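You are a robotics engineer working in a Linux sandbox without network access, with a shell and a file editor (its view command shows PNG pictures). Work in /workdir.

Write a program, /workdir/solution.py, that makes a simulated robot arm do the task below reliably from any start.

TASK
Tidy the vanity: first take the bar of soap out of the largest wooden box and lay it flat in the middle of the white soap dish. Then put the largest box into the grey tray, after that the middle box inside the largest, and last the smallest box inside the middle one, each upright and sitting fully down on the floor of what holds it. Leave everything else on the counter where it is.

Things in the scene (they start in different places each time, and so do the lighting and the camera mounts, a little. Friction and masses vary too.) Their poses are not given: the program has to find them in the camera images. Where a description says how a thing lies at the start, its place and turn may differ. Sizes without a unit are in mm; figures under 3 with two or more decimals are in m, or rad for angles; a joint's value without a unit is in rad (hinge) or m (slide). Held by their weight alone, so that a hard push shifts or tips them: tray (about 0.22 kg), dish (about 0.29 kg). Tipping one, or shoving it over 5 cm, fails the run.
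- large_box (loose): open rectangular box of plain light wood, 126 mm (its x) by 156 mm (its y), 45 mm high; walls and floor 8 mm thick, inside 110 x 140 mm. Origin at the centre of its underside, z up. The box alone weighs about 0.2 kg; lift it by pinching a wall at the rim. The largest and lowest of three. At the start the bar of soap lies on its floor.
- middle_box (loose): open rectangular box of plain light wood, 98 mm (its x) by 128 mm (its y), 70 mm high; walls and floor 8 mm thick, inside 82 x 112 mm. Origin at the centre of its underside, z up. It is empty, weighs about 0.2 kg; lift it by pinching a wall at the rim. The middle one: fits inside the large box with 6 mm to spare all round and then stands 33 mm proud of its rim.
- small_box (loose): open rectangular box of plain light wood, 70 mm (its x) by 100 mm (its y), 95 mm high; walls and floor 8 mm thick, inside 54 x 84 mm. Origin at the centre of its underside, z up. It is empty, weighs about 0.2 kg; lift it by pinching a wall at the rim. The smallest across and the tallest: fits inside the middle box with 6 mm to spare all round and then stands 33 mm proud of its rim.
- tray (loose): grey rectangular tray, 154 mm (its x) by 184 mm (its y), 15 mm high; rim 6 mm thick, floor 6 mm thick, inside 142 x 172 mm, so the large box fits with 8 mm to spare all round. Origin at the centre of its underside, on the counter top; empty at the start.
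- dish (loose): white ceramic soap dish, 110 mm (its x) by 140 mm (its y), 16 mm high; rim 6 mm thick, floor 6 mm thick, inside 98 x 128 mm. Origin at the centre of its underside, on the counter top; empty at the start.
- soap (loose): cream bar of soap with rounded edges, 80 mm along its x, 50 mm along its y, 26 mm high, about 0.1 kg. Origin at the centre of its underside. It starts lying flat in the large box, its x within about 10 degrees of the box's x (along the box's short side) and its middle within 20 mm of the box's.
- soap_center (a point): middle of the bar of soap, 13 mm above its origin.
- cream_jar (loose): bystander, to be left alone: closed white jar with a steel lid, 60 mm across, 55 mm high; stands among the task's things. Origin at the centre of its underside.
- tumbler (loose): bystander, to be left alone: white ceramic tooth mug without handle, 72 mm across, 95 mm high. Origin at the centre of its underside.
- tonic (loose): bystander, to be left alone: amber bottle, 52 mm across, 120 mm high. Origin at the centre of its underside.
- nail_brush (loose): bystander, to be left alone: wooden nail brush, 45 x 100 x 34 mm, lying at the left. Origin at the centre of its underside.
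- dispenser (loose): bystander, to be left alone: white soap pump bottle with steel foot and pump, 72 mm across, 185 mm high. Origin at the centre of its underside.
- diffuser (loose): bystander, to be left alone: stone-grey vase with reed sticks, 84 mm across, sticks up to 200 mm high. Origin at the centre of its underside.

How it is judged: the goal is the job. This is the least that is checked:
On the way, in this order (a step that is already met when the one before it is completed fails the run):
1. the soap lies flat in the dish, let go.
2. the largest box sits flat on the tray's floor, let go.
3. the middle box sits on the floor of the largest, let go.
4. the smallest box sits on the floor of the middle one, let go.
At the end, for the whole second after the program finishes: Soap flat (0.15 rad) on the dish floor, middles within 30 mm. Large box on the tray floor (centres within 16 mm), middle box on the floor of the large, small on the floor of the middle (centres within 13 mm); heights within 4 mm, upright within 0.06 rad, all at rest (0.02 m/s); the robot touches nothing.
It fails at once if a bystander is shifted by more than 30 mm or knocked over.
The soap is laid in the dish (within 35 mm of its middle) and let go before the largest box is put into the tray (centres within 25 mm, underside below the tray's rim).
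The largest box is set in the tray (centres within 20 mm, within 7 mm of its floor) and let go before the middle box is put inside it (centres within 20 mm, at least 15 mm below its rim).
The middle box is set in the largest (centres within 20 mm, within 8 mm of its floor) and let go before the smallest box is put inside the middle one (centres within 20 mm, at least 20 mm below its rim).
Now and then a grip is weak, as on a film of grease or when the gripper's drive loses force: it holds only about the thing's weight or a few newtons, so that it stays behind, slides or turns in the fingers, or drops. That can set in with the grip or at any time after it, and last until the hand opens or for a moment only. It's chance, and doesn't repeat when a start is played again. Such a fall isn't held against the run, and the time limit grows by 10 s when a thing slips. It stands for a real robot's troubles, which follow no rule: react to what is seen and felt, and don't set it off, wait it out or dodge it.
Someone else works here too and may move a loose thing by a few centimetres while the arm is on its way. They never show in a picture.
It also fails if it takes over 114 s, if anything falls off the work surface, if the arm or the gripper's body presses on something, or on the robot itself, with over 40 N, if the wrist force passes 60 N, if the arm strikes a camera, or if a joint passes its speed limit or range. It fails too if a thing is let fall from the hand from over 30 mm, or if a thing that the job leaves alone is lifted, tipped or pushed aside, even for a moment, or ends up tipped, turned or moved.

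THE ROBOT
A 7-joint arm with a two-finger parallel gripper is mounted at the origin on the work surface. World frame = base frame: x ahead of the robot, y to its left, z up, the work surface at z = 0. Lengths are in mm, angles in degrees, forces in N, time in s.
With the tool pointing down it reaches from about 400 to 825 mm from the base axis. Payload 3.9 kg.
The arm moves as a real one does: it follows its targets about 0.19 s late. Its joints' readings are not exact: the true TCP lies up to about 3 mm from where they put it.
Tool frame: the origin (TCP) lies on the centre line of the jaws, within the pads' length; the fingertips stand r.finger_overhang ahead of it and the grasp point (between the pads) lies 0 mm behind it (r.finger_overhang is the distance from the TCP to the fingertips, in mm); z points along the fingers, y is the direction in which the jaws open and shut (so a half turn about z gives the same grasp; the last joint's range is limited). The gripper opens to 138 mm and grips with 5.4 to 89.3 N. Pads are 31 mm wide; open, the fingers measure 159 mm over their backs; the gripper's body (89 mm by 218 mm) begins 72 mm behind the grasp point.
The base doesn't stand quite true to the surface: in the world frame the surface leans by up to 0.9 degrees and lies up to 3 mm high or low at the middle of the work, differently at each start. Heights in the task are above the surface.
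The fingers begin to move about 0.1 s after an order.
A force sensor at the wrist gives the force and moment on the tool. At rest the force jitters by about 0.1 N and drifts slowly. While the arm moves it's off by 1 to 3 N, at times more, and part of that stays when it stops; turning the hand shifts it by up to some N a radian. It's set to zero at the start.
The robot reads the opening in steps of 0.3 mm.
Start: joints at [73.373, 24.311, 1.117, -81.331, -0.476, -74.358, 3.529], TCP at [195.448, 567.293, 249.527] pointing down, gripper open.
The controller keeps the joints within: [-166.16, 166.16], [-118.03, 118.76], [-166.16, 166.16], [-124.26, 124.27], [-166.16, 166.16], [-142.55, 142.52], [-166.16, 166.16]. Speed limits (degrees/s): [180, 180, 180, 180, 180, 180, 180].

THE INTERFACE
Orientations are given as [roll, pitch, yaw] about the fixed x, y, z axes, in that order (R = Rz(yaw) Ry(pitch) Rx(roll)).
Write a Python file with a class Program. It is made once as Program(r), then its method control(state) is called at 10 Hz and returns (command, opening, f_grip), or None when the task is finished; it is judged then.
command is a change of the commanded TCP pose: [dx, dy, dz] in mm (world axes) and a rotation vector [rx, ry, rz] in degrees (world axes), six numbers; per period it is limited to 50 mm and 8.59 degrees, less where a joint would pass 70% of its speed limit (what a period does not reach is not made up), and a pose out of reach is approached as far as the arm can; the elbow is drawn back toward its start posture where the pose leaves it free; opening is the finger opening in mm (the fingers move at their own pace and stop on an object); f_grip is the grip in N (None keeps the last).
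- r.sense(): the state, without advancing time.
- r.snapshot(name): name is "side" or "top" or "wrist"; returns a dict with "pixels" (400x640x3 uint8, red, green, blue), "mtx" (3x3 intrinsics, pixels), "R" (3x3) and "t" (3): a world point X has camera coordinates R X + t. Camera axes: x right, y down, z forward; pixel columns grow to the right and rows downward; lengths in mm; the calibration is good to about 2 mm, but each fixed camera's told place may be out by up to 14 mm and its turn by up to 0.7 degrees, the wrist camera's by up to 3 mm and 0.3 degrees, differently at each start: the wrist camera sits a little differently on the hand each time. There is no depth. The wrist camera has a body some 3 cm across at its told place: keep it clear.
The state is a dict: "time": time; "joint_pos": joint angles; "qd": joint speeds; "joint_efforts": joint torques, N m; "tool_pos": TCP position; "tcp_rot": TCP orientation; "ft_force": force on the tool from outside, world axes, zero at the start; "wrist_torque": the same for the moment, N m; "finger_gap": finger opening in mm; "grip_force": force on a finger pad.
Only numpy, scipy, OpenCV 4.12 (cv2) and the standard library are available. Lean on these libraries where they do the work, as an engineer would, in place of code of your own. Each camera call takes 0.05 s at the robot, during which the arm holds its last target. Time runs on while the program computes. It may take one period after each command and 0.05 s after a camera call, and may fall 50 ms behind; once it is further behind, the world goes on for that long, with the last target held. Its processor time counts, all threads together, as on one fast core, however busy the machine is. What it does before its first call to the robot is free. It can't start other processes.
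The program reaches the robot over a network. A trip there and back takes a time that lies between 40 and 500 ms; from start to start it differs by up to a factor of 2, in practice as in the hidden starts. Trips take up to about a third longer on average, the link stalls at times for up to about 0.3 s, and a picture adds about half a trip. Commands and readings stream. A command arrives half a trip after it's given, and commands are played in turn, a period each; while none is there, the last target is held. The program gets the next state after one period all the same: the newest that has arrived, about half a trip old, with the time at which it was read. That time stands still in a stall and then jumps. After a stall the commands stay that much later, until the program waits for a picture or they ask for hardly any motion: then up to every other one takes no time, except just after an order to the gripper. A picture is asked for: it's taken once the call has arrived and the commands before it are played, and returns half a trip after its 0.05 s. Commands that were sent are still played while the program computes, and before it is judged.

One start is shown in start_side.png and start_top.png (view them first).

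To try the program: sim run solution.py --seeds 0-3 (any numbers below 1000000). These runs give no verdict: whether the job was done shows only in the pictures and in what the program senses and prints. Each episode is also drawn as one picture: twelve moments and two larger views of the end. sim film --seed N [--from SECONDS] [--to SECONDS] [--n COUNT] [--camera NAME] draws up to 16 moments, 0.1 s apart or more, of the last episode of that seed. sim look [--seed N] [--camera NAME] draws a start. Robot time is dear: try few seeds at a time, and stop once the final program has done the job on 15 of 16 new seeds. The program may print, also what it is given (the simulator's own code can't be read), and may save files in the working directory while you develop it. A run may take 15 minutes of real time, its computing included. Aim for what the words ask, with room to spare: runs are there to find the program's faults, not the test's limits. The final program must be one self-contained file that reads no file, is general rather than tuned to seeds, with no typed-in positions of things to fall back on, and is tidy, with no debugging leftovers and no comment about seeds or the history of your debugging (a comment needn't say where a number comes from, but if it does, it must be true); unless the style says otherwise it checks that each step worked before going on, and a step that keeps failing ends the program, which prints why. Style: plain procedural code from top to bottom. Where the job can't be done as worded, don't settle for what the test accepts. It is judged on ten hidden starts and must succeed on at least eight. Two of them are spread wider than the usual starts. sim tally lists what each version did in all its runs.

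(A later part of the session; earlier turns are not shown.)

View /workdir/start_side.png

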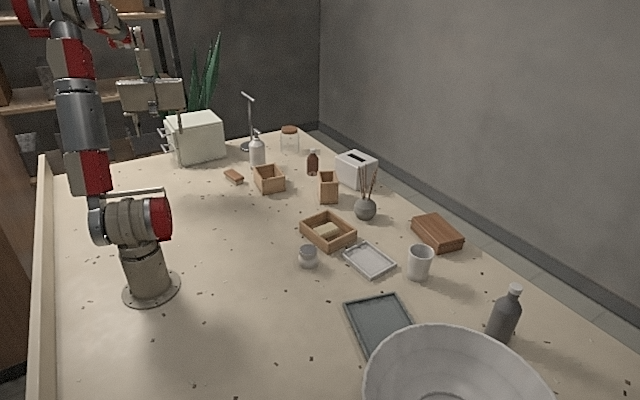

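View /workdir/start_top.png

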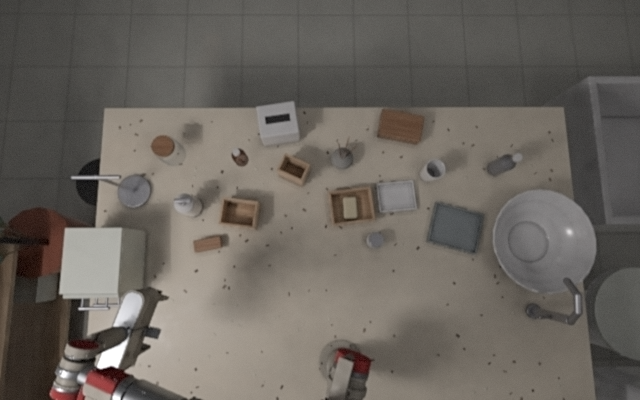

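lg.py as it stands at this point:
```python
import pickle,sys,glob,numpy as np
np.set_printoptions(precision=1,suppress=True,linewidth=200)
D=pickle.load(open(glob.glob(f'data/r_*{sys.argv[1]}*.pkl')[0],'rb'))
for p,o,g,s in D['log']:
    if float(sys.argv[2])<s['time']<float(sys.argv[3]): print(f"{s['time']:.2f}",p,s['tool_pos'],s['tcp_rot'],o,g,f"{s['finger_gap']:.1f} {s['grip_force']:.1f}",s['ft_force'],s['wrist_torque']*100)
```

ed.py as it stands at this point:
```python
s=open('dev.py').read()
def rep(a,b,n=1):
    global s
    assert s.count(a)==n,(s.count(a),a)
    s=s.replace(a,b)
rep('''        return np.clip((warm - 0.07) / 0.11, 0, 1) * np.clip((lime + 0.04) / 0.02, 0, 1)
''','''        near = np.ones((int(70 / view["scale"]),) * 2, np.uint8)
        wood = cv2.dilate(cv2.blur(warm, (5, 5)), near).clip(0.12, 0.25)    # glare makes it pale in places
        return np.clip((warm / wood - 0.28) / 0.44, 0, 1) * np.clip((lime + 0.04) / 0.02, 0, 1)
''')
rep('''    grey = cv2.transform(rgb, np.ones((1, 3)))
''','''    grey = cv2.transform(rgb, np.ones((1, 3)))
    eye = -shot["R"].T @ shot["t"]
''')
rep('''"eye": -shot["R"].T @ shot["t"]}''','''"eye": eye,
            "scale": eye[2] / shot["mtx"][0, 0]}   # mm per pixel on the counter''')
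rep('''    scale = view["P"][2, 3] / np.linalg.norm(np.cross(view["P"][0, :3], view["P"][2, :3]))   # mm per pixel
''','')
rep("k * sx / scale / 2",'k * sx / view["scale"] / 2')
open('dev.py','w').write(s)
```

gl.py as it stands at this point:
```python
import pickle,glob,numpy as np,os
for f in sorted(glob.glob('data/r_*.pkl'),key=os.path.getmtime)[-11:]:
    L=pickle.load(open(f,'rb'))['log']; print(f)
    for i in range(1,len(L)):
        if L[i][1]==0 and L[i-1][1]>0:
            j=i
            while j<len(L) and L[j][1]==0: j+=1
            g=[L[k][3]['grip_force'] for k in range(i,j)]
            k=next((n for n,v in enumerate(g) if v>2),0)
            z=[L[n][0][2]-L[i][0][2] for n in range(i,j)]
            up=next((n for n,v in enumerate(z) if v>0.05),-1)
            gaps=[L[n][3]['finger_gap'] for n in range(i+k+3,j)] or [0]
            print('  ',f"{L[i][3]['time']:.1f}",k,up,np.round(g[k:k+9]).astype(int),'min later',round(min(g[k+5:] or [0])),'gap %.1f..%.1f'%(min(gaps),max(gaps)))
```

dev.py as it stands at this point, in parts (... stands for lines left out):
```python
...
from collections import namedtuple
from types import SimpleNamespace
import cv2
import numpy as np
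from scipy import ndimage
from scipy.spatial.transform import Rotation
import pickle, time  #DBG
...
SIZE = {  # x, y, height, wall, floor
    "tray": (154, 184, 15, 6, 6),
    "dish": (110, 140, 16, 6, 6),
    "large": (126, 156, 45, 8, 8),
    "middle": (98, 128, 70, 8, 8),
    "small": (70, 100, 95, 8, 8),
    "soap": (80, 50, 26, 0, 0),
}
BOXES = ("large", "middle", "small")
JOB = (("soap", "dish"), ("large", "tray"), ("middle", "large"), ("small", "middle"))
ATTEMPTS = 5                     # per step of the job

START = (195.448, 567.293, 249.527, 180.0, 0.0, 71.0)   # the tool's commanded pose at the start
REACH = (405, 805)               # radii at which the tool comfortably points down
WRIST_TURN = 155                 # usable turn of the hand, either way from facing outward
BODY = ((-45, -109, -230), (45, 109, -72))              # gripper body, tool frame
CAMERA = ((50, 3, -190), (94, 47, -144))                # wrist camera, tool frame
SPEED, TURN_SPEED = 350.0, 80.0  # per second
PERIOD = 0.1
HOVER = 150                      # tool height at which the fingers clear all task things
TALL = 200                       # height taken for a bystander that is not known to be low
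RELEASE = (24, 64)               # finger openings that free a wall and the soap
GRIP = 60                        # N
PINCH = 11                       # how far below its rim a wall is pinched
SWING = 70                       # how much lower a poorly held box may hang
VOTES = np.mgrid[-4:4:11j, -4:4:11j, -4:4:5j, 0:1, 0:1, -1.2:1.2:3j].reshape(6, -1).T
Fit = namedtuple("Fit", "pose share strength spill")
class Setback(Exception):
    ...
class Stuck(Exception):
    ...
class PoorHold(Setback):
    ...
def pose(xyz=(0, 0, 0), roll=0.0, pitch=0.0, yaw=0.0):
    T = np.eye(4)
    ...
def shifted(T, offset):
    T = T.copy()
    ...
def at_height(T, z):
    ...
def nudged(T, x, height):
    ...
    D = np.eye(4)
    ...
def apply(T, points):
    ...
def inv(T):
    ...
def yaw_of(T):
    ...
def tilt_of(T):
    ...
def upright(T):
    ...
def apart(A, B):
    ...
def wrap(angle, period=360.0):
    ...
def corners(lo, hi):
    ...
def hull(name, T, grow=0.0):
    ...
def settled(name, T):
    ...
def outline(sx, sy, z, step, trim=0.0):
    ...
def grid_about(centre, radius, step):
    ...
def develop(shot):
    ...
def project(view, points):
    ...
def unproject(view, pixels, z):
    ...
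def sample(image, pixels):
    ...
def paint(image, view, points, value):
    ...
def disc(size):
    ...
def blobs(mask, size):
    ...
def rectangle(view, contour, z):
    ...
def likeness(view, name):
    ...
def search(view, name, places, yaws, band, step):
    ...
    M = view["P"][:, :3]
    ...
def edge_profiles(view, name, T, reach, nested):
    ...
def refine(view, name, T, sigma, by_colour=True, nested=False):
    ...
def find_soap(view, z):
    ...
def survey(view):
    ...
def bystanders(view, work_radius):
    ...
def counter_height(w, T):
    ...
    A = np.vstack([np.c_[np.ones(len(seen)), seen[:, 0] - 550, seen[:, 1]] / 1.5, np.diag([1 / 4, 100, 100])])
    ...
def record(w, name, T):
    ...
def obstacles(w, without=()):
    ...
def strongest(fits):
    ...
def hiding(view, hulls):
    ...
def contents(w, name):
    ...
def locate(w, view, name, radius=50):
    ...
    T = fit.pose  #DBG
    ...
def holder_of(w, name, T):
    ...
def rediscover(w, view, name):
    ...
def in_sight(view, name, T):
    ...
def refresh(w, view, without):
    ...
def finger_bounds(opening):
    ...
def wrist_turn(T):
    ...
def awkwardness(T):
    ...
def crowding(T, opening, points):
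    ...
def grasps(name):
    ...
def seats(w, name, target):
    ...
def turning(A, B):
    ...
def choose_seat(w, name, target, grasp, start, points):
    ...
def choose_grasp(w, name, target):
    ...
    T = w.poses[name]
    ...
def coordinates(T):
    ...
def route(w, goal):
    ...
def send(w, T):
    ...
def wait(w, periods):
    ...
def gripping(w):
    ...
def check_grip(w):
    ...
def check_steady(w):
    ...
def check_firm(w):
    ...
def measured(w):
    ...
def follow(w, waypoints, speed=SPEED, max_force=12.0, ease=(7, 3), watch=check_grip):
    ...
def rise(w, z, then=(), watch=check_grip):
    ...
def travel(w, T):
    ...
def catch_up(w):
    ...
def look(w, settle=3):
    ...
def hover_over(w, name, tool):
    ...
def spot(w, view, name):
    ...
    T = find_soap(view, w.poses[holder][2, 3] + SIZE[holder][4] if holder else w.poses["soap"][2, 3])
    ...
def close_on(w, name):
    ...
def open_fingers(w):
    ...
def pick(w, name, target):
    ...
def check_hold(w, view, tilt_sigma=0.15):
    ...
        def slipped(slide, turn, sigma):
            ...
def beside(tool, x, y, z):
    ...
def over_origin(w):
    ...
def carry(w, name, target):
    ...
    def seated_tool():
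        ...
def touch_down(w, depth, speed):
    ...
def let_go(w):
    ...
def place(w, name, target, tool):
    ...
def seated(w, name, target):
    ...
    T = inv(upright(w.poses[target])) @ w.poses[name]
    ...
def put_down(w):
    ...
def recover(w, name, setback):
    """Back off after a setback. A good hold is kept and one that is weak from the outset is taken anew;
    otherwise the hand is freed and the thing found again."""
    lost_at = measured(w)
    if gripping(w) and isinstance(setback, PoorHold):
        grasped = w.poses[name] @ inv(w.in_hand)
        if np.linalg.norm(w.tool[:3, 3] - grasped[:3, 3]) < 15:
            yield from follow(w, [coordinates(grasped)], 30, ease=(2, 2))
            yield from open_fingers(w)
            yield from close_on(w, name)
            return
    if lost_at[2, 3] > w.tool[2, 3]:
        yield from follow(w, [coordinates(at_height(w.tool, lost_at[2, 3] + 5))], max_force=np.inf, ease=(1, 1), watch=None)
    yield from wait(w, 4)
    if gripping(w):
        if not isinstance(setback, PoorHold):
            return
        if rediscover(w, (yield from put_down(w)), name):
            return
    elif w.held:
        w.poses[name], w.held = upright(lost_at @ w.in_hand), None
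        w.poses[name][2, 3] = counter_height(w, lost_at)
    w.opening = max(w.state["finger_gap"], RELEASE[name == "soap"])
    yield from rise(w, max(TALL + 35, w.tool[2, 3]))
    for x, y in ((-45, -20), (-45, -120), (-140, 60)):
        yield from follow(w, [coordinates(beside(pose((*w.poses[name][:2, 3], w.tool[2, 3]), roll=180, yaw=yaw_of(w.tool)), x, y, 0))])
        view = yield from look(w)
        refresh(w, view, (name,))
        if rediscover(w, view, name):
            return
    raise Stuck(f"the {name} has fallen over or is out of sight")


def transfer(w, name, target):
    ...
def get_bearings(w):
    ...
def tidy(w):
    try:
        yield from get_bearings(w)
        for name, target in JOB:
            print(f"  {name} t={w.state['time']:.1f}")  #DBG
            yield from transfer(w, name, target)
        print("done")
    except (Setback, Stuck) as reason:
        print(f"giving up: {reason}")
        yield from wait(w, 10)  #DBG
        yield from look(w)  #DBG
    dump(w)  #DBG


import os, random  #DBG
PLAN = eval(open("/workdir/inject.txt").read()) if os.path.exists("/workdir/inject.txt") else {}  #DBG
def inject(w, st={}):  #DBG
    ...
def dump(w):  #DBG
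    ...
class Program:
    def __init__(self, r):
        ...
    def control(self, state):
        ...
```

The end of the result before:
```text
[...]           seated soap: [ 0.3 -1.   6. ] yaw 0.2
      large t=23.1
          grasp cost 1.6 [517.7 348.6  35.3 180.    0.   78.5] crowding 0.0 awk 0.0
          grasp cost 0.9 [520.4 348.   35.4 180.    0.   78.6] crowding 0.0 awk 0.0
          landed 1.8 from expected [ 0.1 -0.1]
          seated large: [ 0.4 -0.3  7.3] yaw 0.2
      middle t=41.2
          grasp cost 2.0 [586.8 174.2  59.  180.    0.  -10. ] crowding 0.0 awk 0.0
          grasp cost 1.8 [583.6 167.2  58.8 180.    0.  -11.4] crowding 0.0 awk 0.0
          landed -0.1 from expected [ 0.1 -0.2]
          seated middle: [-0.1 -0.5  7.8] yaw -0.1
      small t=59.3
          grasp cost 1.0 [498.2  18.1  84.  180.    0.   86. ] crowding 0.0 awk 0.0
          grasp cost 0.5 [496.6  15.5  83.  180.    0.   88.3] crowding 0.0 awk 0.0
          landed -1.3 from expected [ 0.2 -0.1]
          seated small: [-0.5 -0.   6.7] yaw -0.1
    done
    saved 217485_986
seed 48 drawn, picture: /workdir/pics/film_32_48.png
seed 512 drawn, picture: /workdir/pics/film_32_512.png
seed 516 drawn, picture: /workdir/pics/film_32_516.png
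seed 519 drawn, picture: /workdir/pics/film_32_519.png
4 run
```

```bash
cd /workdir; python3 lg.py 217485_986 7.3 12 | cut -c1-150; sim tally | tail -8
```

View /workdir/pics/film_32_516.png

```text
7.40 [465.4 375.9  28.3] [465.4 375.9  29.4] [-180.    -0.   -14.8] 0 60 68.2 0.0 [ 0.2  0.4 -1.7] [ 1.3 -2.6 -0.7]
7.49 [465.4 375.9  28.3] [465.4 375.9  28.8] [-180.    -0.   -14.8] 0 60 68.2 0.0 [ 0.4  0.3 -1.6] [ 0.3 -2.6 -0.4]
7.59 [465.4 375.9  28.3] [465.5 375.9  28.5] [-180.    -0.   -14.8] 0 60 68.2 0.0 [ 0.4  0.4 -1.5] [ 0.9 -2.4 -1.7]
7.70 [465.4 375.9  28.3] [465.4 375.9  28.2] [180.    0.  -14.8] 0 60 53.1 0.0 [ 0.7  0.1 -1.1] [ 0.9 -3.3 -1.3]
7.78 [465.4 375.9  28.3] [465.5 376.   28.3] [-180.    -0.   -14.8] 0 60 49.9 60.0 [0.3 0.2 0.3] [ 4.6  1.1 -0.8]
7.90 [465.4 375.9  28.7] [465.5 376.   28.2] [180.    0.  -14.8] 0 60 49.9 60.0 [0.  0.2 1.9] [ 7.8  2.6 -1. ]
8.00 [465.4 375.9  28.6] [465.5 376.   27.5] [-180.    -0.   -14.8] 0 60 49.9 3.0 [ 0.2  0.1 -1.3] [ 3.9 -3.4 -0.7]
8.09 [465.4 375.9  28.4] [465.5 376.   27.5] [-180.    -0.   -14.8] 0 60 49.9 2.0 [ 0.5  0.1 -1.1] [ 3.  -1.9 -1.3]
8.19 [465.4 375.9  28.3] [465.6 376.   27.3] [180.   -0.  -14.8] 0 60 49.9 2.0 [ 0.5 -0.  -1.1] [ 3.8 -1.9 -0.2]
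8.30 [465.4 375.9  28.3] [465.6 376.   27.2] [180.   -0.  -14.8] 64 60 49.9 2.0 [ 0.4  0.1 -0.9] [ 4.8 -2.4 -0.8]
8.40 [465.4 375.9  28.3] [465.6 376.   27. ] [180.    0.  -14.8] 64 60 49.9 2.0 [ 0.5  0.2 -0.9] [ 4.6 -3.1 -0.8]
8.48 [465.4 375.9  28.3] [465.6 376.   26.9] [180.    0.  -14.8] 64 60 49.9 2.0 [ 0.7 -0.1 -1.3] [ 4.5 -3.3 -1.1]
8.60 [465.4 375.9  28.3] [465.6 376.   26.7] [180.    0.  -14.8] 64 60 49.9 2.0 [ 0.5  0.2 -0.9] [ 4.7 -3.5 -0.8]
8.70 [465.4 375.9  28.3] [465.3 375.7  26.5] [179.9   0.  -14.8] 0 60 60.5 0.0 [ 0.5 -0.  -1.4] [-0.1 -2.2 -0.5]
8.75 [465.4 375.9  28.3] [465.2 375.7  26.5] [179.9   0.1 -14.8] 0 60 62.7 0.0 [ 0.4 -0.  -1.2] [ 1.5 -3.  -0.9]
8.90 [465.4 375.9  28.3] [465.2 375.7  26.9] [179.9   0.1 -14.8] 0 60 64.0 0.0 [ 0.2 -0.  -1.3] [ 0.4 -2.  -1.2]
9.00 [465.4 375.9  28.3] [465.4 375.8  27.5] [180.    0.  -14.8] 0 60 64.0 0.0 [ 0.7  0.1 -1.3] [ 0.7 -2.8 -1.5]
9.10 [465.4 375.9  28.3] [465.4 375.9  27.9] [180.    0.  -14.8] 0 60 49.9 52.6 [ 1.3  0.3 -1.1] [-8.8 -1.6 -1.8]
9.18 [465.4 375.9  28.7] [465.4 375.9  27.9] [180.    0.  -14.8] 0 60 49.9 60.0 [ 0.8  0.2 -2.3] [ 1.  -3.6 -2. ]
9.29 [465.4 375.9  29.7] [465.3 375.9  28. ] [180.    0.  -14.8] 0 60 49.9 60.0 [ 0.8  0.4 -2.5] [ 0.1 -2.7 -1.4]
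9.38 [465.4 375.9  29.3] [465.4 375.9  28.1] [180.    0.  -14.8] 0 60 49.9 7.4 [ 0.8  0.1 -2.2] [ 1.3 -1.9 -1.1]
9.49 [465.4 375.9  28.7] [465.4 375.9  28.3] [-180.    -0.   -14.8] 0 60 49.9 6.1 [ 0.7  0.2 -1.9] [ 2.5 -3.4 -1.8]
9.60 [465.4 375.9  28.3] [465.4 375.9  28.5] [180.    0.  -14.8] 0 60 49.9 6.0 [ 0.8  0.2 -2.4] [ 2.5 -3.9 -1.1]
9.67 [465.4 375.9  28.3] [465.4 375.9  28.8] [180.    0.  -14.8] 64 60 49.9 6.0 [ 0.8  0.2 -2.3] [ 2.2 -3.  -0.9]
9.79 [465.4 375.9  28.3] [465.3 375.9  29.3] [180.    0.  -14.8] 64 60 49.9 6.0 [ 0.7  0.1 -2.5] [ 0.3 -1.3 -1.2]
9.85 [465.4 375.9  28.3] [465.4 375.9  29.3] [180.    0.  -14.8] 64 60 49.9 6.0 [ 0.7  0.2 -2. ] [ 0.9 -0.2 -1.2]
9.99 [465.4 375.9  28.3] [465.4 375.9  29.3] [180.    0.  -14.8] 64 60 49.9 6.0 [ 0.6 -0.  -1.5] [ 1.1 -0.3 -1.5]
10.07 [465.4 375.9  28.3] [465.5 376.   29.2] [180.    0.  -14.8] 0 60 57.3 0.0 [ 0.7  0.3 -1.6] [ 2.  -3.5 -0.7]
10.20 [465.4 375.9  28.3] [465.  375.6  28.7] [180.    0.  -14.8] 0 60 63.7 0.0 [ 0.5  0.1 -1.9] [-1.5 -2.2 -1.1]
10.30 [465.4 375.9  28.3] [465.3 375.7  28.7] [180.    0.  -14.8] 0 60 64.0 0.0 [ 0.7  0.2 -1.9] [ 0.2 -2.8 -1.4]
10.40 [465.4 375.9  28.3] [465.4 375.9  28.6] [-180.    -0.   -14.8] 0 60 64.0 0.0 [ 0.7  0.1 -1.7] [ 0.1 -3.1 -1. ]
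10.49 [465.4 375.9  28.3] [465.4 376.   28.6] [-180.    -0.   -14.8] 0 60 51.2 0.0 [ 0.8  0.1 -1.7] [-0.  -3.2 -1.1]
10.55 [465.4 375.9  28.3] [465.5 375.9  28.6] [-180.    -0.   -14.8] 0 60 49.9 60.0 [ 0.7 -0.1 -1.4] [-0.7 -0.4 -0.8]
10.68 [465.4 375.9  28.7] [465.5 375.9  28.6] [180.   -0.  -14.8] 0 60 49.9 60.0 [ 0.3 -0.2 -0.9] [ 0.5 -1.2 -0.5]
10.78 [465.4 375.9  29.7] [465.5 375.9  28.6] [180.   -0.  -14.8] 0 60 49.9 60.0 [ 0.5 -0.2 -0.7] [ 0.7 -1.7 -1.8]
10.89 [465.4 375.9  31.4] [465.5 375.9  28.6] [180.    0.  -14.8] 0 60 49.9 60.0 [ 0.4 -0.3 -0.3] [ 0.5 -0.9 -1.6]
10.97 [465.4 375.9  33.4] [465.5 375.9  28.6] [180.   -0.  -14.8] 0 60 49.9 60.0 [ 0.4 -0.   1.5] [ 7.5 -1.2 -1.9]
11.10 [465.4 375.9  36.4] [465.5 375.9  28.6] [180.   -0.  -14.8] 0 60 49.9 60.0 [ 0.2 -0.1  2.8] [ 8.3  2.3 -1.7]
11.16 [465.4 375.9  41.2] [465.4 375.9  28.6] [180.   -0.  -14.8] 0 60 49.9 60.0 [ 0.2 -0.2  2.3] [ 6.8  1.2 -1.9]
11.28 [465.4 375.9  47.8] [465.4 375.9  28.7] [-180.    -0.   -14.8] 0 60 49.9 60.0 [ 0.7  0.  -3. ] [ 1.6 -4.1 -1. ]
11.38 [465.4 375.9  56.9] [464.7 375.4  29.9] [179.9   0.1 -14.8] 0 60 49.9 60.0 [ 0.3  0.2 -2.6] [ 0.9 -2.4 -0.2]
11.47 [465.4 375.9  69. ] [464.2 374.8  31.8] [179.9   0.1 -14.8] 0 60 49.9 60.0 [ 0.4  0.5 -2.4] [ 0.3 -3.  -0.8]
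11.47 [465.4 375.9  84.2] [464.2 374.8  31.8] [179.9   0.1 -14.8] 0 60 49.9 60.0 [ 0.4  0.5 -2.4] [ 0.3 -3.  -0.8]
11.70 [465.4 375.9  98. ] [461.7 372.5  40.6] [179.5   0.3 -14.8] 0 60 49.9 60.0 [ 0.5  0.3 -2. ] [-0.8 -1.1 -0.3]
11.78 [465.4 375.9 106.2] [462.7 373.4  44.5] [179.6   0.2 -14.8] 0 60 49.9 60.0 [ 1.6  0.8 -2.1] [ 0.4 -3.8 -1.5]
11.90 [465.4 375.9 109. ] [465.  375.6  50. ] [-180.    -0.   -14.8] 0 60 49.9 60.0 [ 0.5  0.3 -3.9] [ 2.1 -2.5 -1.6]
version 4, dev.py: 4 runs, on seeds 3,9,20,23; peak wrist force 28 N, highest fall 0 mm, largest shift of a thing to be left alone 0 mm
version 5, dev.py: 4 runs, on seeds 3,15,23,28; peak wrist force 17 N, highest fall 0 mm, largest shift of a thing to be left alone 0 mm
version 6, dev.py: 3 runs, on seeds 31-33; peak wrist force 15 N, highest fall 1 mm, largest shift of a thing to be left alone 0 mm
version 7, dev.py: 4 runs, on seeds 40-43; peak wrist force 23 N, highest fall 0 mm, largest shift of a thing to be left alone 0 mm
version 8, dev.py: 3 runs, on seeds 41,44-45; peak wrist force 23 N, highest fall 77 mm, largest shift of a thing to be left alone 0 mm
version 9, dev.py: 4 runs, on seeds 46-49; peak wrist force 13 N, highest fall 0 mm, largest shift of a thing to be left alone 0 mm
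version 10, dev.py: 4 runs, on seeds 48,512,516,519; peak wrist force 14 N, highest fall 0 mm, largest shift of a thing to be left alone 0 mm
The program as it stands hasn't run.
```

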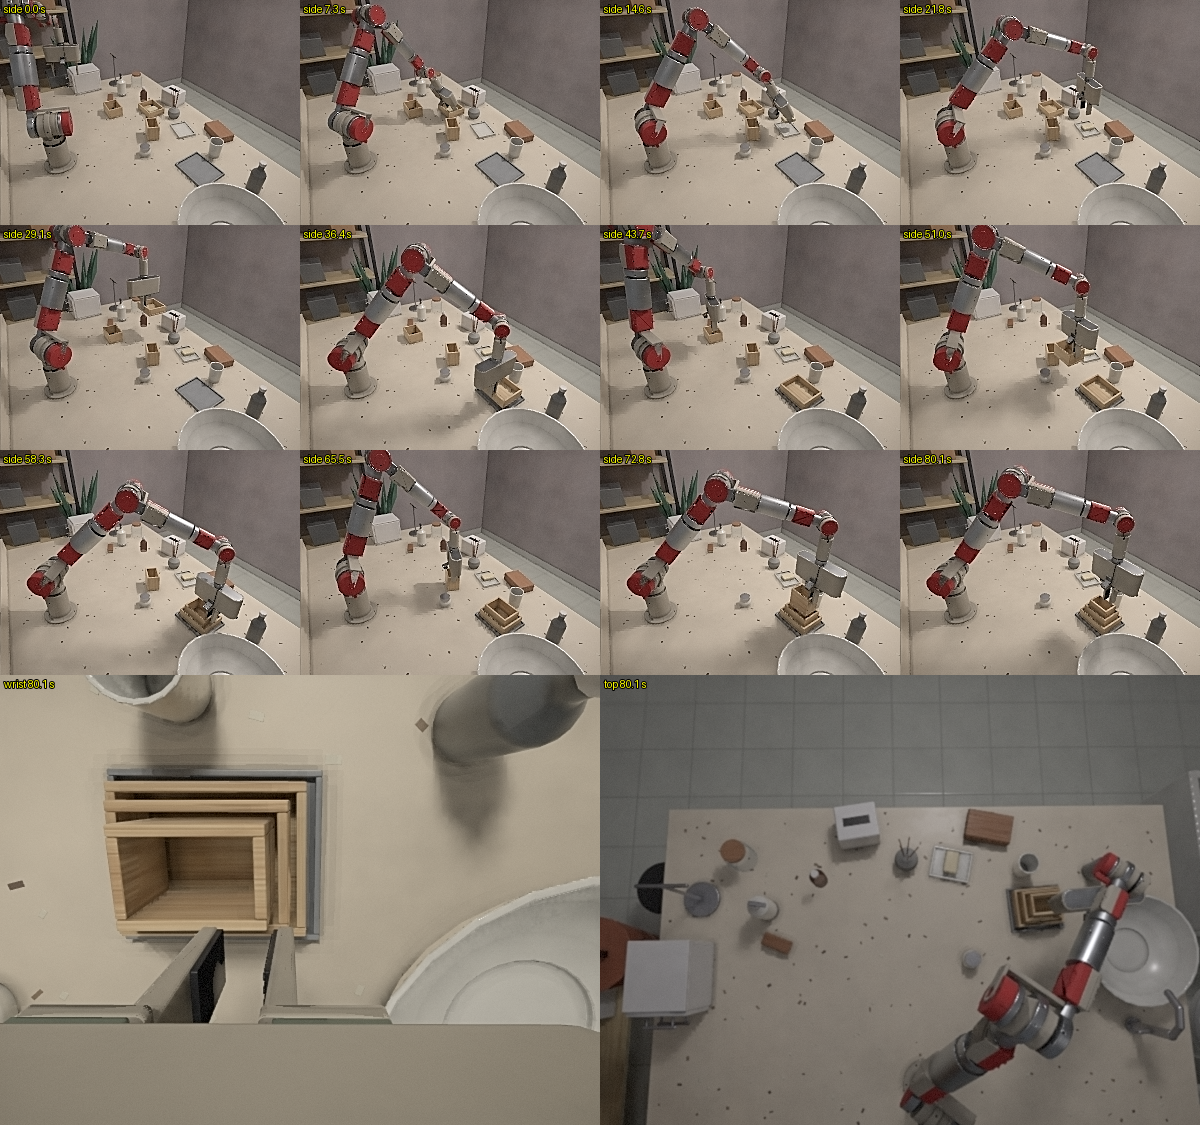

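```bash
cd /workdir; python3 - <<'E'
import pickle,glob,os,numpy as np
for f in sorted(glob.glob('data/r_*.pkl'),key=os.path.getmtime)[-10:]:
    s=pickle.load(open(f,'rb'))['log'][0][3]; print(s['time'],np.round(s['tool_pos'],2),np.round(s['tcp_rot'],2))
E
cat > ed.py <<'E'
s=open('dev.py').read()
def rep(a,b,n=1):
    global s
    assert s.count(a)==n,(s.count(a),a)
    s=s.replace(a,b)
rep("ATTEMPTS = 5 ","ATTEMPTS = 6 ")
rep('''            yield from transfer(w, name, target)
        print("done")
''','''            yield from transfer(w, name, target)
            off = apart(w.poses[name], w.poses[target])
            print(f"{w.state['time']:.1f} s: the {name} is in the {target}, {off:.1f} mm from its middle")
''')
open('dev.py','w').write(s)
E
python3 ed.py; cat > mk.sh <<'E'
grep -v '#DBG' dev.py | python3 -c "
import sys,re
sys.stdout.write(re.sub(r'\n{4,}','\n\n\n',sys.stdin.read()))" > solution.py; python3 -m py_compile solution.py; python3 -m pyflakes solution.py 2>&1 | head; wc solution.py; awk 'length>120' solution.py | wc -l
E
sh mk.sh; awk 'length>120 {print NR": "$0}' solution.py
```

```text
0.0 [194.17 568.31 243.15] [-179.71    0.51   70.81]
0.0 [192.67 565.3  240.67] [-179.63    0.91   71.15]
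0.0 [191.62 569.51 243.15] [-179.68    0.46   71.04]
0.0 [193.97 568.73 243.13] [-179.68    0.46   70.8 ]
0.0 [188.25 570.7  243.01] [-179.57    0.45   71.3 ]
0.0 [188.5  569.84 249.03] [-1.7966e+02  3.0000e-02  7.1720e+01]
0.0 [191.62 569.51 243.15] [-179.68    0.46   71.04]
0.0 [187.01 567.88 240.52] [-179.6     0.81   71.42]
0.0 [192.81 564.19 245.83] [-179.71    0.56   71.07]
0.0 [194.47 569.13 249.07] [-179.68   -0.19   71.13]
 1066  6736 49115 solution.py
14
317:                 filled = cv2.contourArea(unproject(view, contour, z + 17)[:, :2].astype(np.float32)) / (length * width + 1)
524:     return [((-16, min(s * opening / 2, s * (opening / 2 + 11)), -72), (16, max(s * opening / 2, s * (opening / 2 + 11)), 11))
537:     return (max(too_near, radius - REACH[1] + 20, 0) / 10) ** 2 + (max(abs(wrist_turn(T)) - WRIST_TURN + 10, 0) / 3) ** 2
543:     columns = np.vstack([np.minimum(points, (np.inf, np.inf, z)) for z in (T[2, 3], T[2, 3] + 70, T[2, 3] + 120, np.inf)])
557:         return [(pose((along, 0, 19 + abs(lean) / 7), 0, lean, 0) @ pose(roll=180, yaw=yaw), 68, abs(lean) / 10 + abs(along) / 4)
592:         options.append((cost + awkwardness(tool) + crowding(tool, opening, here) + 1.5 * turning(w.tool, tool), grasp, opening))
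610:     parts = [corners(*BODY), corners(*CAMERA), corners(finger_bounds(w.opening or 50)[0][0], finger_bounds(w.opening or 50)[1][1])]
635:         strain = max(min(REACH[0] + 10, radius[0], radius[-1]) - radius.min(), radius.max() - max(REACH[1] - 30, radius[0], radius[-1]), 0)
636:         cost = path[0, 2] + needed.mean() * bool(w.held) + 0.3 * np.hypot(*np.diff(path[:, :2], axis=0).T).sum() + 10 * strain
827:             return refine(view, name, view["tool"] @ pose((0, 0, slide), pitch=turn) @ w.in_hand, sigma, by_colour=bool(turn))
857:         return min((s for s, _ in seats(w, name, target)), key=lambda s: abs(wrap(yaw_of(s) - yaw_of(seat)))) @ inv(w.in_hand)
875:             yield from follow(w, [coordinates(at_height(tool, w.tool[2, 3])), coordinates(shifted(tool, (0, 0, rim + 18)))],
972:         yield from follow(w, [coordinates(at_height(w.tool, lost_at[2, 3] + 5))], max_force=np.inf, ease=(1, 1), watch=None)
985:         yield from follow(w, [coordinates(beside(pose((*w.poses[name][:2, 3], w.tool[2, 3]), roll=180, yaw=yaw_of(w.tool)), x, y, 0))])
```

```bash
cd /workdir; cat > ed.py <<'E'
s=open('dev.py').read()
def rep(a,b,n=1):
    global s
    assert s.count(a)==n,(s.count(a),a)
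    s=s.replace(a,b)
rep('''                filled = cv2.contourArea(unproject(view, contour, z + 17)[:, :2].astype(np.float32)) / (length * width + 1)
                misfit = abs(length - 80.5) + abs(width - 50.5) + 60 * max(0.95 - filled, 0)
''','''                area = cv2.contourArea(unproject(view, contour, z + 17)[:, :2].astype(np.float32))
                misfit = abs(length - 80.5) + abs(width - 50.5) + 60 * max(0.95 - area / (length * width + 1), 0)
''')
rep('''    return [((-16, min(s * opening / 2, s * (opening / 2 + 11)), -72), (16, max(s * opening / 2, s * (opening / 2 + 11)), 11))
            for s in (-1, 1)]
''','''    half = opening / 2
    return [((-16, -half - 11, -72), (16, -half, 11)), ((-16, half, -72), (16, half + 11, 11))]
''')
rep('''    return (max(too_near, radius - REACH[1] + 20, 0) / 10) ** 2 + (max(abs(wrist_turn(T)) - WRIST_TURN + 10, 0) / 3) ** 2
''','''    too_far = radius - REACH[1] + 20
    twisted = abs(wrist_turn(T)) - WRIST_TURN + 10
    return (max(too_near, too_far, 0) / 10) ** 2 + (max(twisted, 0) / 3) ** 2
''')
rep('''    columns = np.vstack([np.minimum(points, (np.inf, np.inf, z)) for z in (T[2, 3], T[2, 3] + 70, T[2, 3] + 120, np.inf)])
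''','''    columns = np.vstack([np.minimum(points, (np.inf, np.inf, T[2, 3] + up)) for up in (0, 70, 120, np.inf)])
''')
rep('''@ pose(roll=180, yaw=yaw), 68, abs(lean) / 10 + abs(along) / 4)
''','''@ pose(roll=180, yaw=yaw),
                 68, abs(lean) / 10 + abs(along) / 4)
''')
rep('''        options.append((cost + awkwardness(tool) + crowding(tool, opening, here) + 1.5 * turning(w.tool, tool), grasp, opening))
''','''        cost += awkwardness(tool) + crowding(tool, opening, here) + 1.5 * turning(w.tool, tool)
        options.append((cost, grasp, opening))
''')
rep('''    parts = [corners(*BODY), corners(*CAMERA), corners(finger_bounds(w.opening or 50)[0][0], finger_bounds(w.opening or 50)[1][1])]
''','''    left, right = finger_bounds(w.opening or SIZE["soap"][1])
    parts = [corners(*BODY), corners(*CAMERA), corners(left[0], right[1])]
''')
rep('''        strain = max(min(REACH[0] + 10, radius[0], radius[-1]) - radius.min(), radius.max() - max(REACH[1] - 30, radius[0], radius[-1]), 0)
        cost = path[0, 2] + needed.mean() * bool(w.held) + 0.3 * np.hypot(*np.diff(path[:, :2], axis=0).T).sum() + 10 * strain
''','''        strain = max(min(REACH[0] + 10, radius[0], radius[-1]) - radius.min(),
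                     radius.max() - max(REACH[1] - 30, radius[0], radius[-1]), 0)
        distance = np.hypot(*np.diff(path[:, :2], axis=0).T).sum()
        cost = path[0, 2] + needed.mean() * bool(w.held) + 0.3 * distance + 10 * strain
''')
rep('''            return refine(view, name, view["tool"] @ pose((0, 0, slide), pitch=turn) @ w.in_hand, sigma, by_colour=bool(turn))
''','''            start = view["tool"] @ pose((0, 0, slide), pitch=turn) @ w.in_hand
            return refine(view, name, start, sigma, by_colour=bool(turn))
''')
rep('''        return min((s for s, _ in seats(w, name, target)), key=lambda s: abs(wrap(yaw_of(s) - yaw_of(seat)))) @ inv(w.in_hand)
''','''        same_way = min((s for s, _ in seats(w, name, target)), key=lambda s: abs(wrap(yaw_of(s) - yaw_of(seat))))
        return same_way @ inv(w.in_hand)
''')
rep('''            yield from follow(w, [coordinates(at_height(tool, w.tool[2, 3])), coordinates(shifted(tool, (0, 0, rim + 18)))],
                              170, watch=check_steady)
''','''            legs = [at_height(tool, w.tool[2, 3]), shifted(tool, (0, 0, rim + 18))]
            yield from follow(w, [coordinates(T) for T in legs], 170, watch=check_steady)
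''')
rep('''        yield from follow(w, [coordinates(at_height(w.tool, lost_at[2, 3] + 5))], max_force=np.inf, ease=(1, 1), watch=None)
''','''        relieved = at_height(w.tool, lost_at[2, 3] + 5)
        yield from follow(w, [coordinates(relieved)], max_force=np.inf, ease=(1, 1), watch=None)
''')
rep('''    for x, y in ((-45, -20), (-45, -120), (-140, 60)):
        yield from follow(w, [coordinates(beside(pose((*w.poses[name][:2, 3], w.tool[2, 3]), roll=180, yaw=yaw_of(w.tool)), x, y, 0))])
''','''    above = pose((*w.poses[name][:2, 3], w.tool[2, 3]), roll=180, yaw=yaw_of(w.tool))
    for x, y in ((-45, -20), (-45, -120), (-140, 60)):
        yield from follow(w, [coordinates(beside(above, x, y, 0))])
''')
open('dev.py','w').write(s)
E
python3 ed.py; sh mk.sh; sed -n '1,60p;655,1080p' solution.py
```

```text
 1077  6751 49282 solution.py
0
"""Tidy the vanity: soap into the dish, then the three wooden boxes nested in the tray.

The top camera gives a rough map of the counter. Before each grasp and each insertion the wrist
camera fits the known shapes to the edges it sees. Grasps and paths are chosen for clearance, and
things are set down by touch. Poses are 4x4 matrices; lengths are in mm, angles in degrees.
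Functions that move the robot are generators, which yield one command per period.
"""
from collections import namedtuple
from types import SimpleNamespace

import cv2
import numpy as np
from scipy import ndimage
from scipy.spatial.transform import Rotation

cv2.setNumThreads(1)

SIZE = {  # x, y, height, wall, floor
    "tray": (154, 184, 15, 6, 6),
    "dish": (110, 140, 16, 6, 6),
    "large": (126, 156, 45, 8, 8),
    "middle": (98, 128, 70, 8, 8),
    "small": (70, 100, 95, 8, 8),
    "soap": (80, 50, 26, 0, 0),
}
BOXES = ("large", "middle", "small")
JOB = (("soap", "dish"), ("large", "tray"), ("middle", "large"), ("small", "middle"))
ATTEMPTS = 6                     # per step of the job

START = (195.448, 567.293, 249.527, 180.0, 0.0, 71.0)   # the tool's commanded pose at the start
REACH = (405, 805)               # radii at which the tool comfortably points down
WRIST_TURN = 155                 # usable turn of the hand, either way from facing outward
BODY = ((-45, -109, -230), (45, 109, -72))              # gripper body, tool frame
CAMERA = ((50, 3, -190), (94, 47, -144))                # wrist camera, tool frame
SPEED, TURN_SPEED = 350.0, 80.0  # per second
PERIOD = 0.1
HOVER = 150                      # tool height at which the fingers clear all task things
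TALL = 200                       # height taken for a bystander that is not known to be low
RELEASE = (24, 64)               # finger openings that free a wall and the soap
GRIP = 60                        # N
PINCH = 11                       # how far below its rim a wall is pinched
SWING = 70                       # how much lower a poorly held box may hang
VOTES = np.mgrid[-4:4:11j, -4:4:11j, -4:4:5j, 0:1, 0:1, -1.2:1.2:3j].reshape(6, -1).T


# share: of the edge points in view that match, on the worse pair of sides; strength: summed over them;
# spill: points of the silhouette that have none of the thing's material behind them
Fit = namedtuple("Fit", "pose share strength spill")


class Setback(Exception):
    """One attempt at a step went wrong; the step may be tried again."""


class Stuck(Exception):
    """The job cannot go on."""


class PoorHold(Setback):
    """The thing is still in the hand, but has to be put down and grasped anew."""
    w.tool = T
    w.state = yield command, w.opening, GRIP


def wait(w, periods):
    for _ in range(periods):
        yield from send(w, w.tool)


def gripping(w):
    return w.held is not None and w.state["finger_gap"] > (40 if w.held == "soap" else 4)


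def check_grip(w):
    if w.held and not gripping(w):
        raise Setback(f"the {w.held} slipped out of the fingers")


def check_steady(w):
    """A box that swings down prises the fingers apart."""
    check_grip(w)
    if w.held in BOXES and w.state["finger_gap"] > SIZE[w.held][3] + 1.5:
        raise PoorHold(f"the {w.held} has swung down in the fingers")


def check_firm(w):
    check_steady(w)
    if w.state["grip_force"] < 0.6 * GRIP:
        raise PoorHold(f"the grip on the {w.held} is weak")


def measured(w):
    return pose(w.state["tool_pos"], *w.state["tcp_rot"])


def follow(w, waypoints, speed=SPEED, max_force=12.0, ease=(7, 3), watch=check_grip):
    """Move through waypoints (coordinates) at one speed or one per leg; stop at a collision or a slip.

    The steps are averaged over the numbers of periods in ease, which keeps the arm from ringing."""
    path = np.array([coordinates(w.tool), *waypoints])
    legs = np.diff(path, axis=0)
    bearing = np.diff(np.degrees(np.arctan2(path[:, 1], path[:, 0])))
    times = np.r_[0, np.cumsum(np.max([np.linalg.norm(legs[:, :3], axis=1) / speed,
                                       np.linalg.norm(legs[:, 3:], axis=1) / TURN_SPEED,
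                                       abs(legs[:, 5] - bearing) / 105, np.full(len(legs), 1e-6)], axis=0))]
    ticks = np.linspace(0, times[-1], int(np.ceil(times[-1] / PERIOD)) + 1)
    steps = np.diff([np.interp(ticks, times, column) for column in path.T], axis=1)
    shaper = np.convolve(*[np.ones(n) / n for n in ease])
    force = np.array(w.state["ft_force"])
    for c in path[0] + np.cumsum([np.convolve(step, shaper) for step in steps], axis=1).T:
        yield from send(w, pose(c[:3], *c[3:]))
        if watch:
            watch(w)
        if np.linalg.norm(w.state["ft_force"] - force) > max_force:
            raise Setback("the hand met something on its way")


def rise(w, z, then=(), watch=check_grip):
    """Go straight up, slowly at first: starting briskly, the arm swerves by several millimetres."""
    start = w.tool[2, 3]
    heights = [min(start + 8, z), min(start + 30, z), z]
    yield from follow(w, [coordinates(at_height(w.tool, h)) for h in heights] + list(then),
                      np.array([22, 80, 180] + [180] * len(then)), max_force=35, ease=(3, 2), watch=watch)


def travel(w, T):
    """Move to a tool pose clear of everything on the counter."""
    path = route(w, T)
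    if path[0][2] > w.tool[2, 3] + 12:
        yield from follow(w, path[:1], ease=(3, 2))
    if path[-2][2] > T[2, 3] + 12:
        yield from follow(w, path[:-1])
        yield from follow(w, path[-1:], ease=(3, 2))
    else:
        yield from follow(w, path)


def catch_up(w):
    """If the arm stays away from its commanded pose, that was out of reach: go on from where it is."""
    for _ in range(10):
        if np.linalg.norm(w.state["tool_pos"] - w.tool[:3, 3]) < 3:
            return
        yield from wait(w, 1)
    w.tool = measured(w)


def look(w, settle=3):
    """Take a wrist picture, with the pixels that the gripper covers marked as hidden."""
    yield from wait(w, settle)
    shot = w.robot.snapshot("wrist")
    w.state = w.robot.sense()
    view = develop(shot)
    camera = np.vstack([np.c_[shot["R"], shot["t"]], (0, 0, 0, 1)])
    view["tool"] = tool = inv(camera) @ w.mount
    gap = w.state["finger_gap"]
    paint(view["open"], view, apply(tool, corners((-40, -115, -120), (15, 115, -65))), 0)
    for side in (-1, 1):
        tip = corners((-13, side * (gap / 2 - 3), 13), (13, side * (gap / 2 + 9), 13))
        root = corners((-18, side * (gap / 2 - 3), -70), (18, side * (gap / 2 + 16), -10))
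        paint(view["open"], view, apply(tool, np.vstack([tip, root])), 0)
    for key in w.counter:
        view[key] -= w.counter[key]
    if settle:
        yield from catch_up(w)
    return view


# ---------------------------------------------------------------- the steps of the job

def hover_over(w, name, tool):
    """A level tool pose near a grasp from which the wrist camera sees the thing well."""
    z = max(HOVER, w.poses[name][2, 3] + SIZE[name][2] + 75)
    return pose((*tool[:2, 3], z), roll=180, yaw=yaw_of(tool)) @ pose((-25, 0, 0))


def spot(w, view, name):
    """Update a thing's pose from a wrist picture; False if it is not there."""
    if name != "soap":
        return locate(w, view, name)
    holder = w.inside.get("soap")
    if holder and not locate(w, view, holder):
        return False
    T = find_soap(view, w.poses[holder][2, 3] + SIZE[holder][4] if holder else w.poses["soap"][2, 3])
    if T is not None:
        record(w, "soap", T)
    return T is not None


def close_on(w, name):
    w.opening = 0
    width = SIZE[name][3] or SIZE[name][1]
    for _ in range(25):
        yield from wait(w, 1)
        if w.state["grip_force"] > 2 and w.state["finger_gap"] < width + 3 or w.state["finger_gap"] < 2:
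            break
    if abs(w.state["finger_gap"] - width) > 4:
        raise Setback(f"the fingers did not close on the {name}")
    w.held, w.in_hand = name, inv(w.tool) @ w.poses[name]
    w.inside.pop(name, None)
    yield from wait(w, 1)


def open_fingers(w):
    w.opening, w.held = RELEASE[w.held == "soap"], None
    for _ in range(15):
        yield from wait(w, 1)
        if w.state["finger_gap"] > w.opening - 10:
            break


def pick(w, name, target):
    """Look at a thing from above until it is where expected, then go down and grasp it."""
    tool, w.opening = choose_grasp(w, name, target)
    for _ in range(4):
        yield from travel(w, hover_over(w, name, tool))
        view = yield from look(w)
        if not spot(w, view, name):
            raise Setback(f"the {name} is not where it was")
        refresh(w, view, (name,))
        planned = tool
        tool, w.opening = choose_grasp(w, name, target)
        if apart(tool, planned) < 35 and abs(wrap(yaw_of(tool) - yaw_of(planned))) < 20:
            break
    else:
        raise Setback(f"the {name} does not stay in one place")

    entry = shifted(tool, (0, 0, 40)) if name == "soap" else tool @ pose((0, 0, -35))
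    legs = [at_height(entry, max(w.tool[2, 3] - 25, entry[2, 3])), entry, tool]
    yield from follow(w, [coordinates(T) for T in legs], np.array([120, 160, 55]), max_force=7, ease=(5, 2))
    yield from wait(w, 2)
    yield from close_on(w, name)


def check_hold(w, view, tilt_sigma=0.15):
    """Measure how the held thing sits in the hand, and hide it in the picture."""
    check_steady(w)
    name = w.held
    if name != "soap":
        def slipped(slide, turn, sigma):
            start = view["tool"] @ pose((0, 0, slide), pitch=turn) @ w.in_hand
            return refine(view, name, start, sigma, by_colour=bool(turn))

        fit = slipped(0, 0, (3, 3, 2, tilt_sigma, tilt_sigma, 1))
        fit = strongest([fit._replace(strength=fit.strength + 0.25)]
                        + [slipped(slide, 0, (3, 3, 4, 0.3, 0.3, 1)) for slide in (5, 10, 15)])
        if fit.share < 0.45 or fit.spill > 8:
            fit = strongest([fit] + [slipped(4, turn, (4, 3, 6, 2, 5, 1.5)) for turn in (-16, -8, -2, 2, 8, 16)])
        if fit.share < 0.4 or fit.spill > 12:
            raise PoorHold(f"the {name} has turned in the fingers")
        w.in_hand = inv(view["tool"]) @ fit.pose
    paint(view["open"], view, hull(name, view["tool"] @ w.in_hand, 2), 0)


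def beside(tool, x, y, z):
    """A tool pose moved level along its own x and y, and up by z."""
    return shifted(tool, pose(roll=180, yaw=yaw_of(tool))[:3, :3] @ (x, y, -z))


def over_origin(w):
    """Whether the held thing is still above the place where it was grasped."""
    return apart(w.tool @ w.in_hand, w.poses[w.held]) < 25


def carry(w, name, target):
    """Bring the held thing to just above its seat, lined up by the wrist camera; returns the tool pose there."""
    rim = SIZE[target][2] - SIZE[target][4]
    points = obstacles(w, (name, target, w.inside.get(target), "tray"))
    seat = choose_seat(w, name, target, inv(w.in_hand), w.tool, points)[1]

    def seated_tool():
        same_way = min((s for s, _ in seats(w, name, target)), key=lambda s: abs(wrap(yaw_of(s) - yaw_of(seat))))
        return same_way @ inv(w.in_hand)

    # Stopping a little to one side lets the camera see more of the target.
    offsets = ((-50, 0), (-25, 0), (0, 0)) if name == "soap" else ((-20, -40), (0, -40), (-20, -15), (0, 0))
    stops = [beside(seated_tool(), x, y, rim + 35) for x, y in offsets]
    paths = [np.array(route(w, stop)[:-1]) for stop in stops]
    path = paths[np.argmin([paths[k][0, 2] + 12 * k + 10 * awkwardness(stop) for k, stop in enumerate(stops)])]
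    yield from rise(w, max(path[0, 2], w.tool[2, 3] + 20), watch=check_firm if over_origin(w) else check_steady)
    hang = hull(name, w.in_hand)[:, 2].max()
    check_hold(w, (yield from look(w, settle=0)), tilt_sigma=0.6)
    path[:, 2] += hull(name, w.in_hand)[:, 2].max() - hang
    yield from follow(w, path, watch=check_steady)

    for retry, (x, y) in enumerate(((-30, -85), (-90, -30), (0, 0))):
        view = yield from look(w)
        check_hold(w, view)
        if locate(w, view, target, radius=60):
            tool, from_aside = seated_tool(), dict(w.poses)
            legs = [at_height(tool, w.tool[2, 3]), shifted(tool, (0, 0, rim + 18))]
            yield from follow(w, [coordinates(T) for T in legs], 170, watch=check_steady)
            # From here the held thing hides much of the target: this look only shows whether either has moved.
            view = yield from look(w)
            check_hold(w, view)
            unmoved = locate(w, view, target, radius=60) and apart(w.poses[target], from_aside[target]) < 9
            if unmoved or retry:
                w.poses = from_aside
                return seated_tool()
        yield from travel(w, beside(seated_tool(), x, y, rim + 90))
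    raise Setback(f"the {name} could not be lined up with the {target}")


def touch_down(w, depth, speed):
    """Creep down by at most depth; returns whether the held thing was felt to land."""
    forces, start = [], w.tool
    for k in range(int(depth / speed / PERIOD) + 4):
        yield from send(w, shifted(start, (0, 0, -min(depth, (k + 1) * speed * PERIOD))))
        check_grip(w)
        forces.append(w.state["ft_force"][2])
        if forces[-1] - np.median(forces[:6]) > 2.5:
            yield from send(w, at_height(w.tool, max(w.state["tool_pos"][2], w.tool[2, 3])))
            return True
    return False


def let_go(w):
    """Open a little, rise clear of the thing and look back at it."""
    name = w.held
    w.poses[name] = upright(w.tool @ w.in_hand)
    yield from open_fingers(w)
    hover = hover_over(w, name, w.tool)
    yield from rise(w, hover[2, 3] - 20, [coordinates(hover)])
    return (yield from look(w, settle=2))


def place(w, name, target, tool):
    """Lower the held thing into its target, slowly where it passes the rim, feel it land, and let go."""
    rim = SIZE[target][2] - SIZE[target][4]
    legs = [(at_height(tool, w.tool[2, 3] - 3), 15), (shifted(tool, (0, 0, rim + 4)), 50)]
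    if rim > 20:
        legs.append((shifted(tool, (0, 0, rim - 6)), 16))
    legs.append((shifted(tool, (0, 0, 7)), 55 if rim > 20 else 16))
    yield from follow(w, [coordinates(T) for T, _ in legs], np.array([v for _, v in legs]), max_force=6, ease=(3, 2))
    if not (yield from touch_down(w, 22, 6)):
        raise Setback(f"the {name} was not felt to land")
    w.inside[name] = target
    view = yield from let_go(w)
    if not spot(w, view, name) or not seated(w, name, target):
        raise Setback(f"the {name} does not sit in the {target}")
    refresh(w, view, (name,))


def seated(w, name, target):
    """Whether the thing was seen down on the floor of its target, near the middle."""
    T = inv(upright(w.poses[target])) @ w.poses[name]
    return (w.inside.get(name) == target and np.hypot(*T[:2, 3]) < 11 and tilt_of(T) < 3
            and abs(T[2, 3] - SIZE[target][4]) < 11)


def put_down(w):
    """Set a poorly held thing back where it came from or, if that is behind, on the nearest free spot."""
    name = w.held
    rest = at_height(w.tool, (w.poses[name] @ inv(w.in_hand))[2, 3])
    if not over_origin(w):
        points = obstacles(w, (name,))
        room = np.hypot(*SIZE[name][:2]) / 2 + 25
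        here = (w.tool @ w.in_hand)[:3, 3]
        spots = []
        for p in grid_about(here, 300, 25):
            tool = shifted(w.tool, p - here + (0, 0, counter_height(w, pose(p)) - here[2]))
            if p[0] > 280 and np.hypot(*(points[:, :2] - p[:2]).T).min() > room:
                spots.append((np.linalg.norm(p - here) / 50 + awkwardness(tool) + crowding(tool, 30, points), tool))
        if not spots:
            raise Stuck(f"there is no room to put the {name} down")
        rest = min(spots, key=lambda s: s[0])[1]
        path = np.array(route(w, at_height(rest, w.tool[2, 3]))[:-1]) + (0, 0, SWING, 0, 0, 0)
        yield from rise(w, path[0, 2])
        yield from follow(w, path, 200)
    if w.tool[2, 3] > rest[2, 3] + 45:
        yield from follow(w, [coordinates(shifted(rest, (0, 0, 45)))], 70, max_force=15, ease=(3, 2))
    yield from touch_down(w, max(w.tool[2, 3] - rest[2, 3], 0) + 2, 14)
    return (yield from let_go(w))


def recover(w, name, setback):
    """Back off after a setback. A good hold is kept and one that is weak from the outset is taken anew;
    otherwise the hand is freed and the thing found again."""
    lost_at = measured(w)
    if gripping(w) and isinstance(setback, PoorHold):
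        grasped = w.poses[name] @ inv(w.in_hand)
        if np.linalg.norm(w.tool[:3, 3] - grasped[:3, 3]) < 15:
            yield from follow(w, [coordinates(grasped)], 30, ease=(2, 2))
            yield from open_fingers(w)
            yield from close_on(w, name)
            return
    if lost_at[2, 3] > w.tool[2, 3]:
        relieved = at_height(w.tool, lost_at[2, 3] + 5)
        yield from follow(w, [coordinates(relieved)], max_force=np.inf, ease=(1, 1), watch=None)
    yield from wait(w, 4)
    if gripping(w):
        if not isinstance(setback, PoorHold):
            return
        if rediscover(w, (yield from put_down(w)), name):
            return
    elif w.held:
        w.poses[name], w.held = upright(lost_at @ w.in_hand), None
        w.poses[name][2, 3] = counter_height(w, lost_at)
    w.opening = max(w.state["finger_gap"], RELEASE[name == "soap"])
    yield from rise(w, max(TALL + 35, w.tool[2, 3]))
    above = pose((*w.poses[name][:2, 3], w.tool[2, 3]), roll=180, yaw=yaw_of(w.tool))
    for x, y in ((-45, -20), (-45, -120), (-140, 60)):
        yield from follow(w, [coordinates(beside(above, x, y, 0))])
        view = yield from look(w)
        refresh(w, view, (name,))
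        if rediscover(w, view, name):
            return
    raise Stuck(f"the {name} has fallen over or is out of sight")


def transfer(w, name, target):
    """Put a thing into its target, trying again after a setback."""
    setback = None
    for _ in range(ATTEMPTS):
        try:
            if setback:
                yield from recover(w, name, setback)
                if not w.held and seated(w, name, target):
                    return
            if not w.held:
                yield from pick(w, name, target)
            tool = yield from carry(w, name, target)
            yield from place(w, name, target, tool)
            return
        except Setback as error:
            setback = error
            print(f"{w.state['time']:.1f} s: {setback}")
    raise Stuck(f"{ATTEMPTS} attempts did not get the {name} into the {target}")


def get_bearings(w):
    """Map the counter with the top camera, then shift the map to agree with the wrist camera."""
    top = develop(w.robot.snapshot("top"))
    w.poses, w.others = survey(top)
    w.poses["soap"] = upright(w.poses["large"]) @ pose((0, 0, SIZE["large"][4]))
    shot = w.robot.snapshot("wrist")
    state = w.robot.sense()
    w.mount = np.vstack([np.c_[shot["R"], shot["t"]], (0, 0, 0, 1)]) @ pose(state["tool_pos"], *state["tcp_rot"])
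    first = develop(shot)
    w.counter = {key: np.median(first[key][:280:4, ::4]) for key in ("warm", "lime")}

    tool, w.opening = choose_grasp(w, "soap", "dish")
    yield from follow(w, [coordinates(at_height(hover_over(w, "soap", tool), TALL + 40))])
    view = yield from look(w)
    rough = dict(w.poses)
    if not locate(w, view, "large", radius=70):
        raise Setback("the wrist camera does not show the large box")
    refresh(w, view, ("large",))
    seen = [name for name in rough if w.poses[name] is not rough[name]]
    shift = np.median([w.poses[name][:3, 3] - rough[name][:3, 3] for name in seen], axis=0) * (1, 1, 0)
    w.others = w.others + shift
    for name in set(rough) - set(seen):
        w.poses[name] = shifted(rough[name], shift)
    w.inside["soap"] = "large"
    spot(w, view, "soap")


def tidy(w):
    try:
        yield from get_bearings(w)
        for name, target in JOB:
            yield from transfer(w, name, target)
            off = apart(w.poses[name], w.poses[target])
            print(f"{w.state['time']:.1f} s: the {name} is in the {target}, {off:.1f} mm from its middle")
    except (Setback, Stuck) as reason:
        print(f"giving up: {reason}")


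class Program:
    def __init__(self, r):
        self.w = SimpleNamespace(
            robot=r, state=None, tool=pose(START[:3], *START[3:]), opening=138,
            mount=None, counter={}, poses={}, others=None, inside={}, ground={}, held=None, in_hand=None)
        self.steps = None

    def control(self, state):
        try:
            if self.steps is None:
                self.w.state = state
                self.steps = tidy(self.w)
                return next(self.steps)
            return self.steps.send(state)
        except StopIteration:
            return None
```

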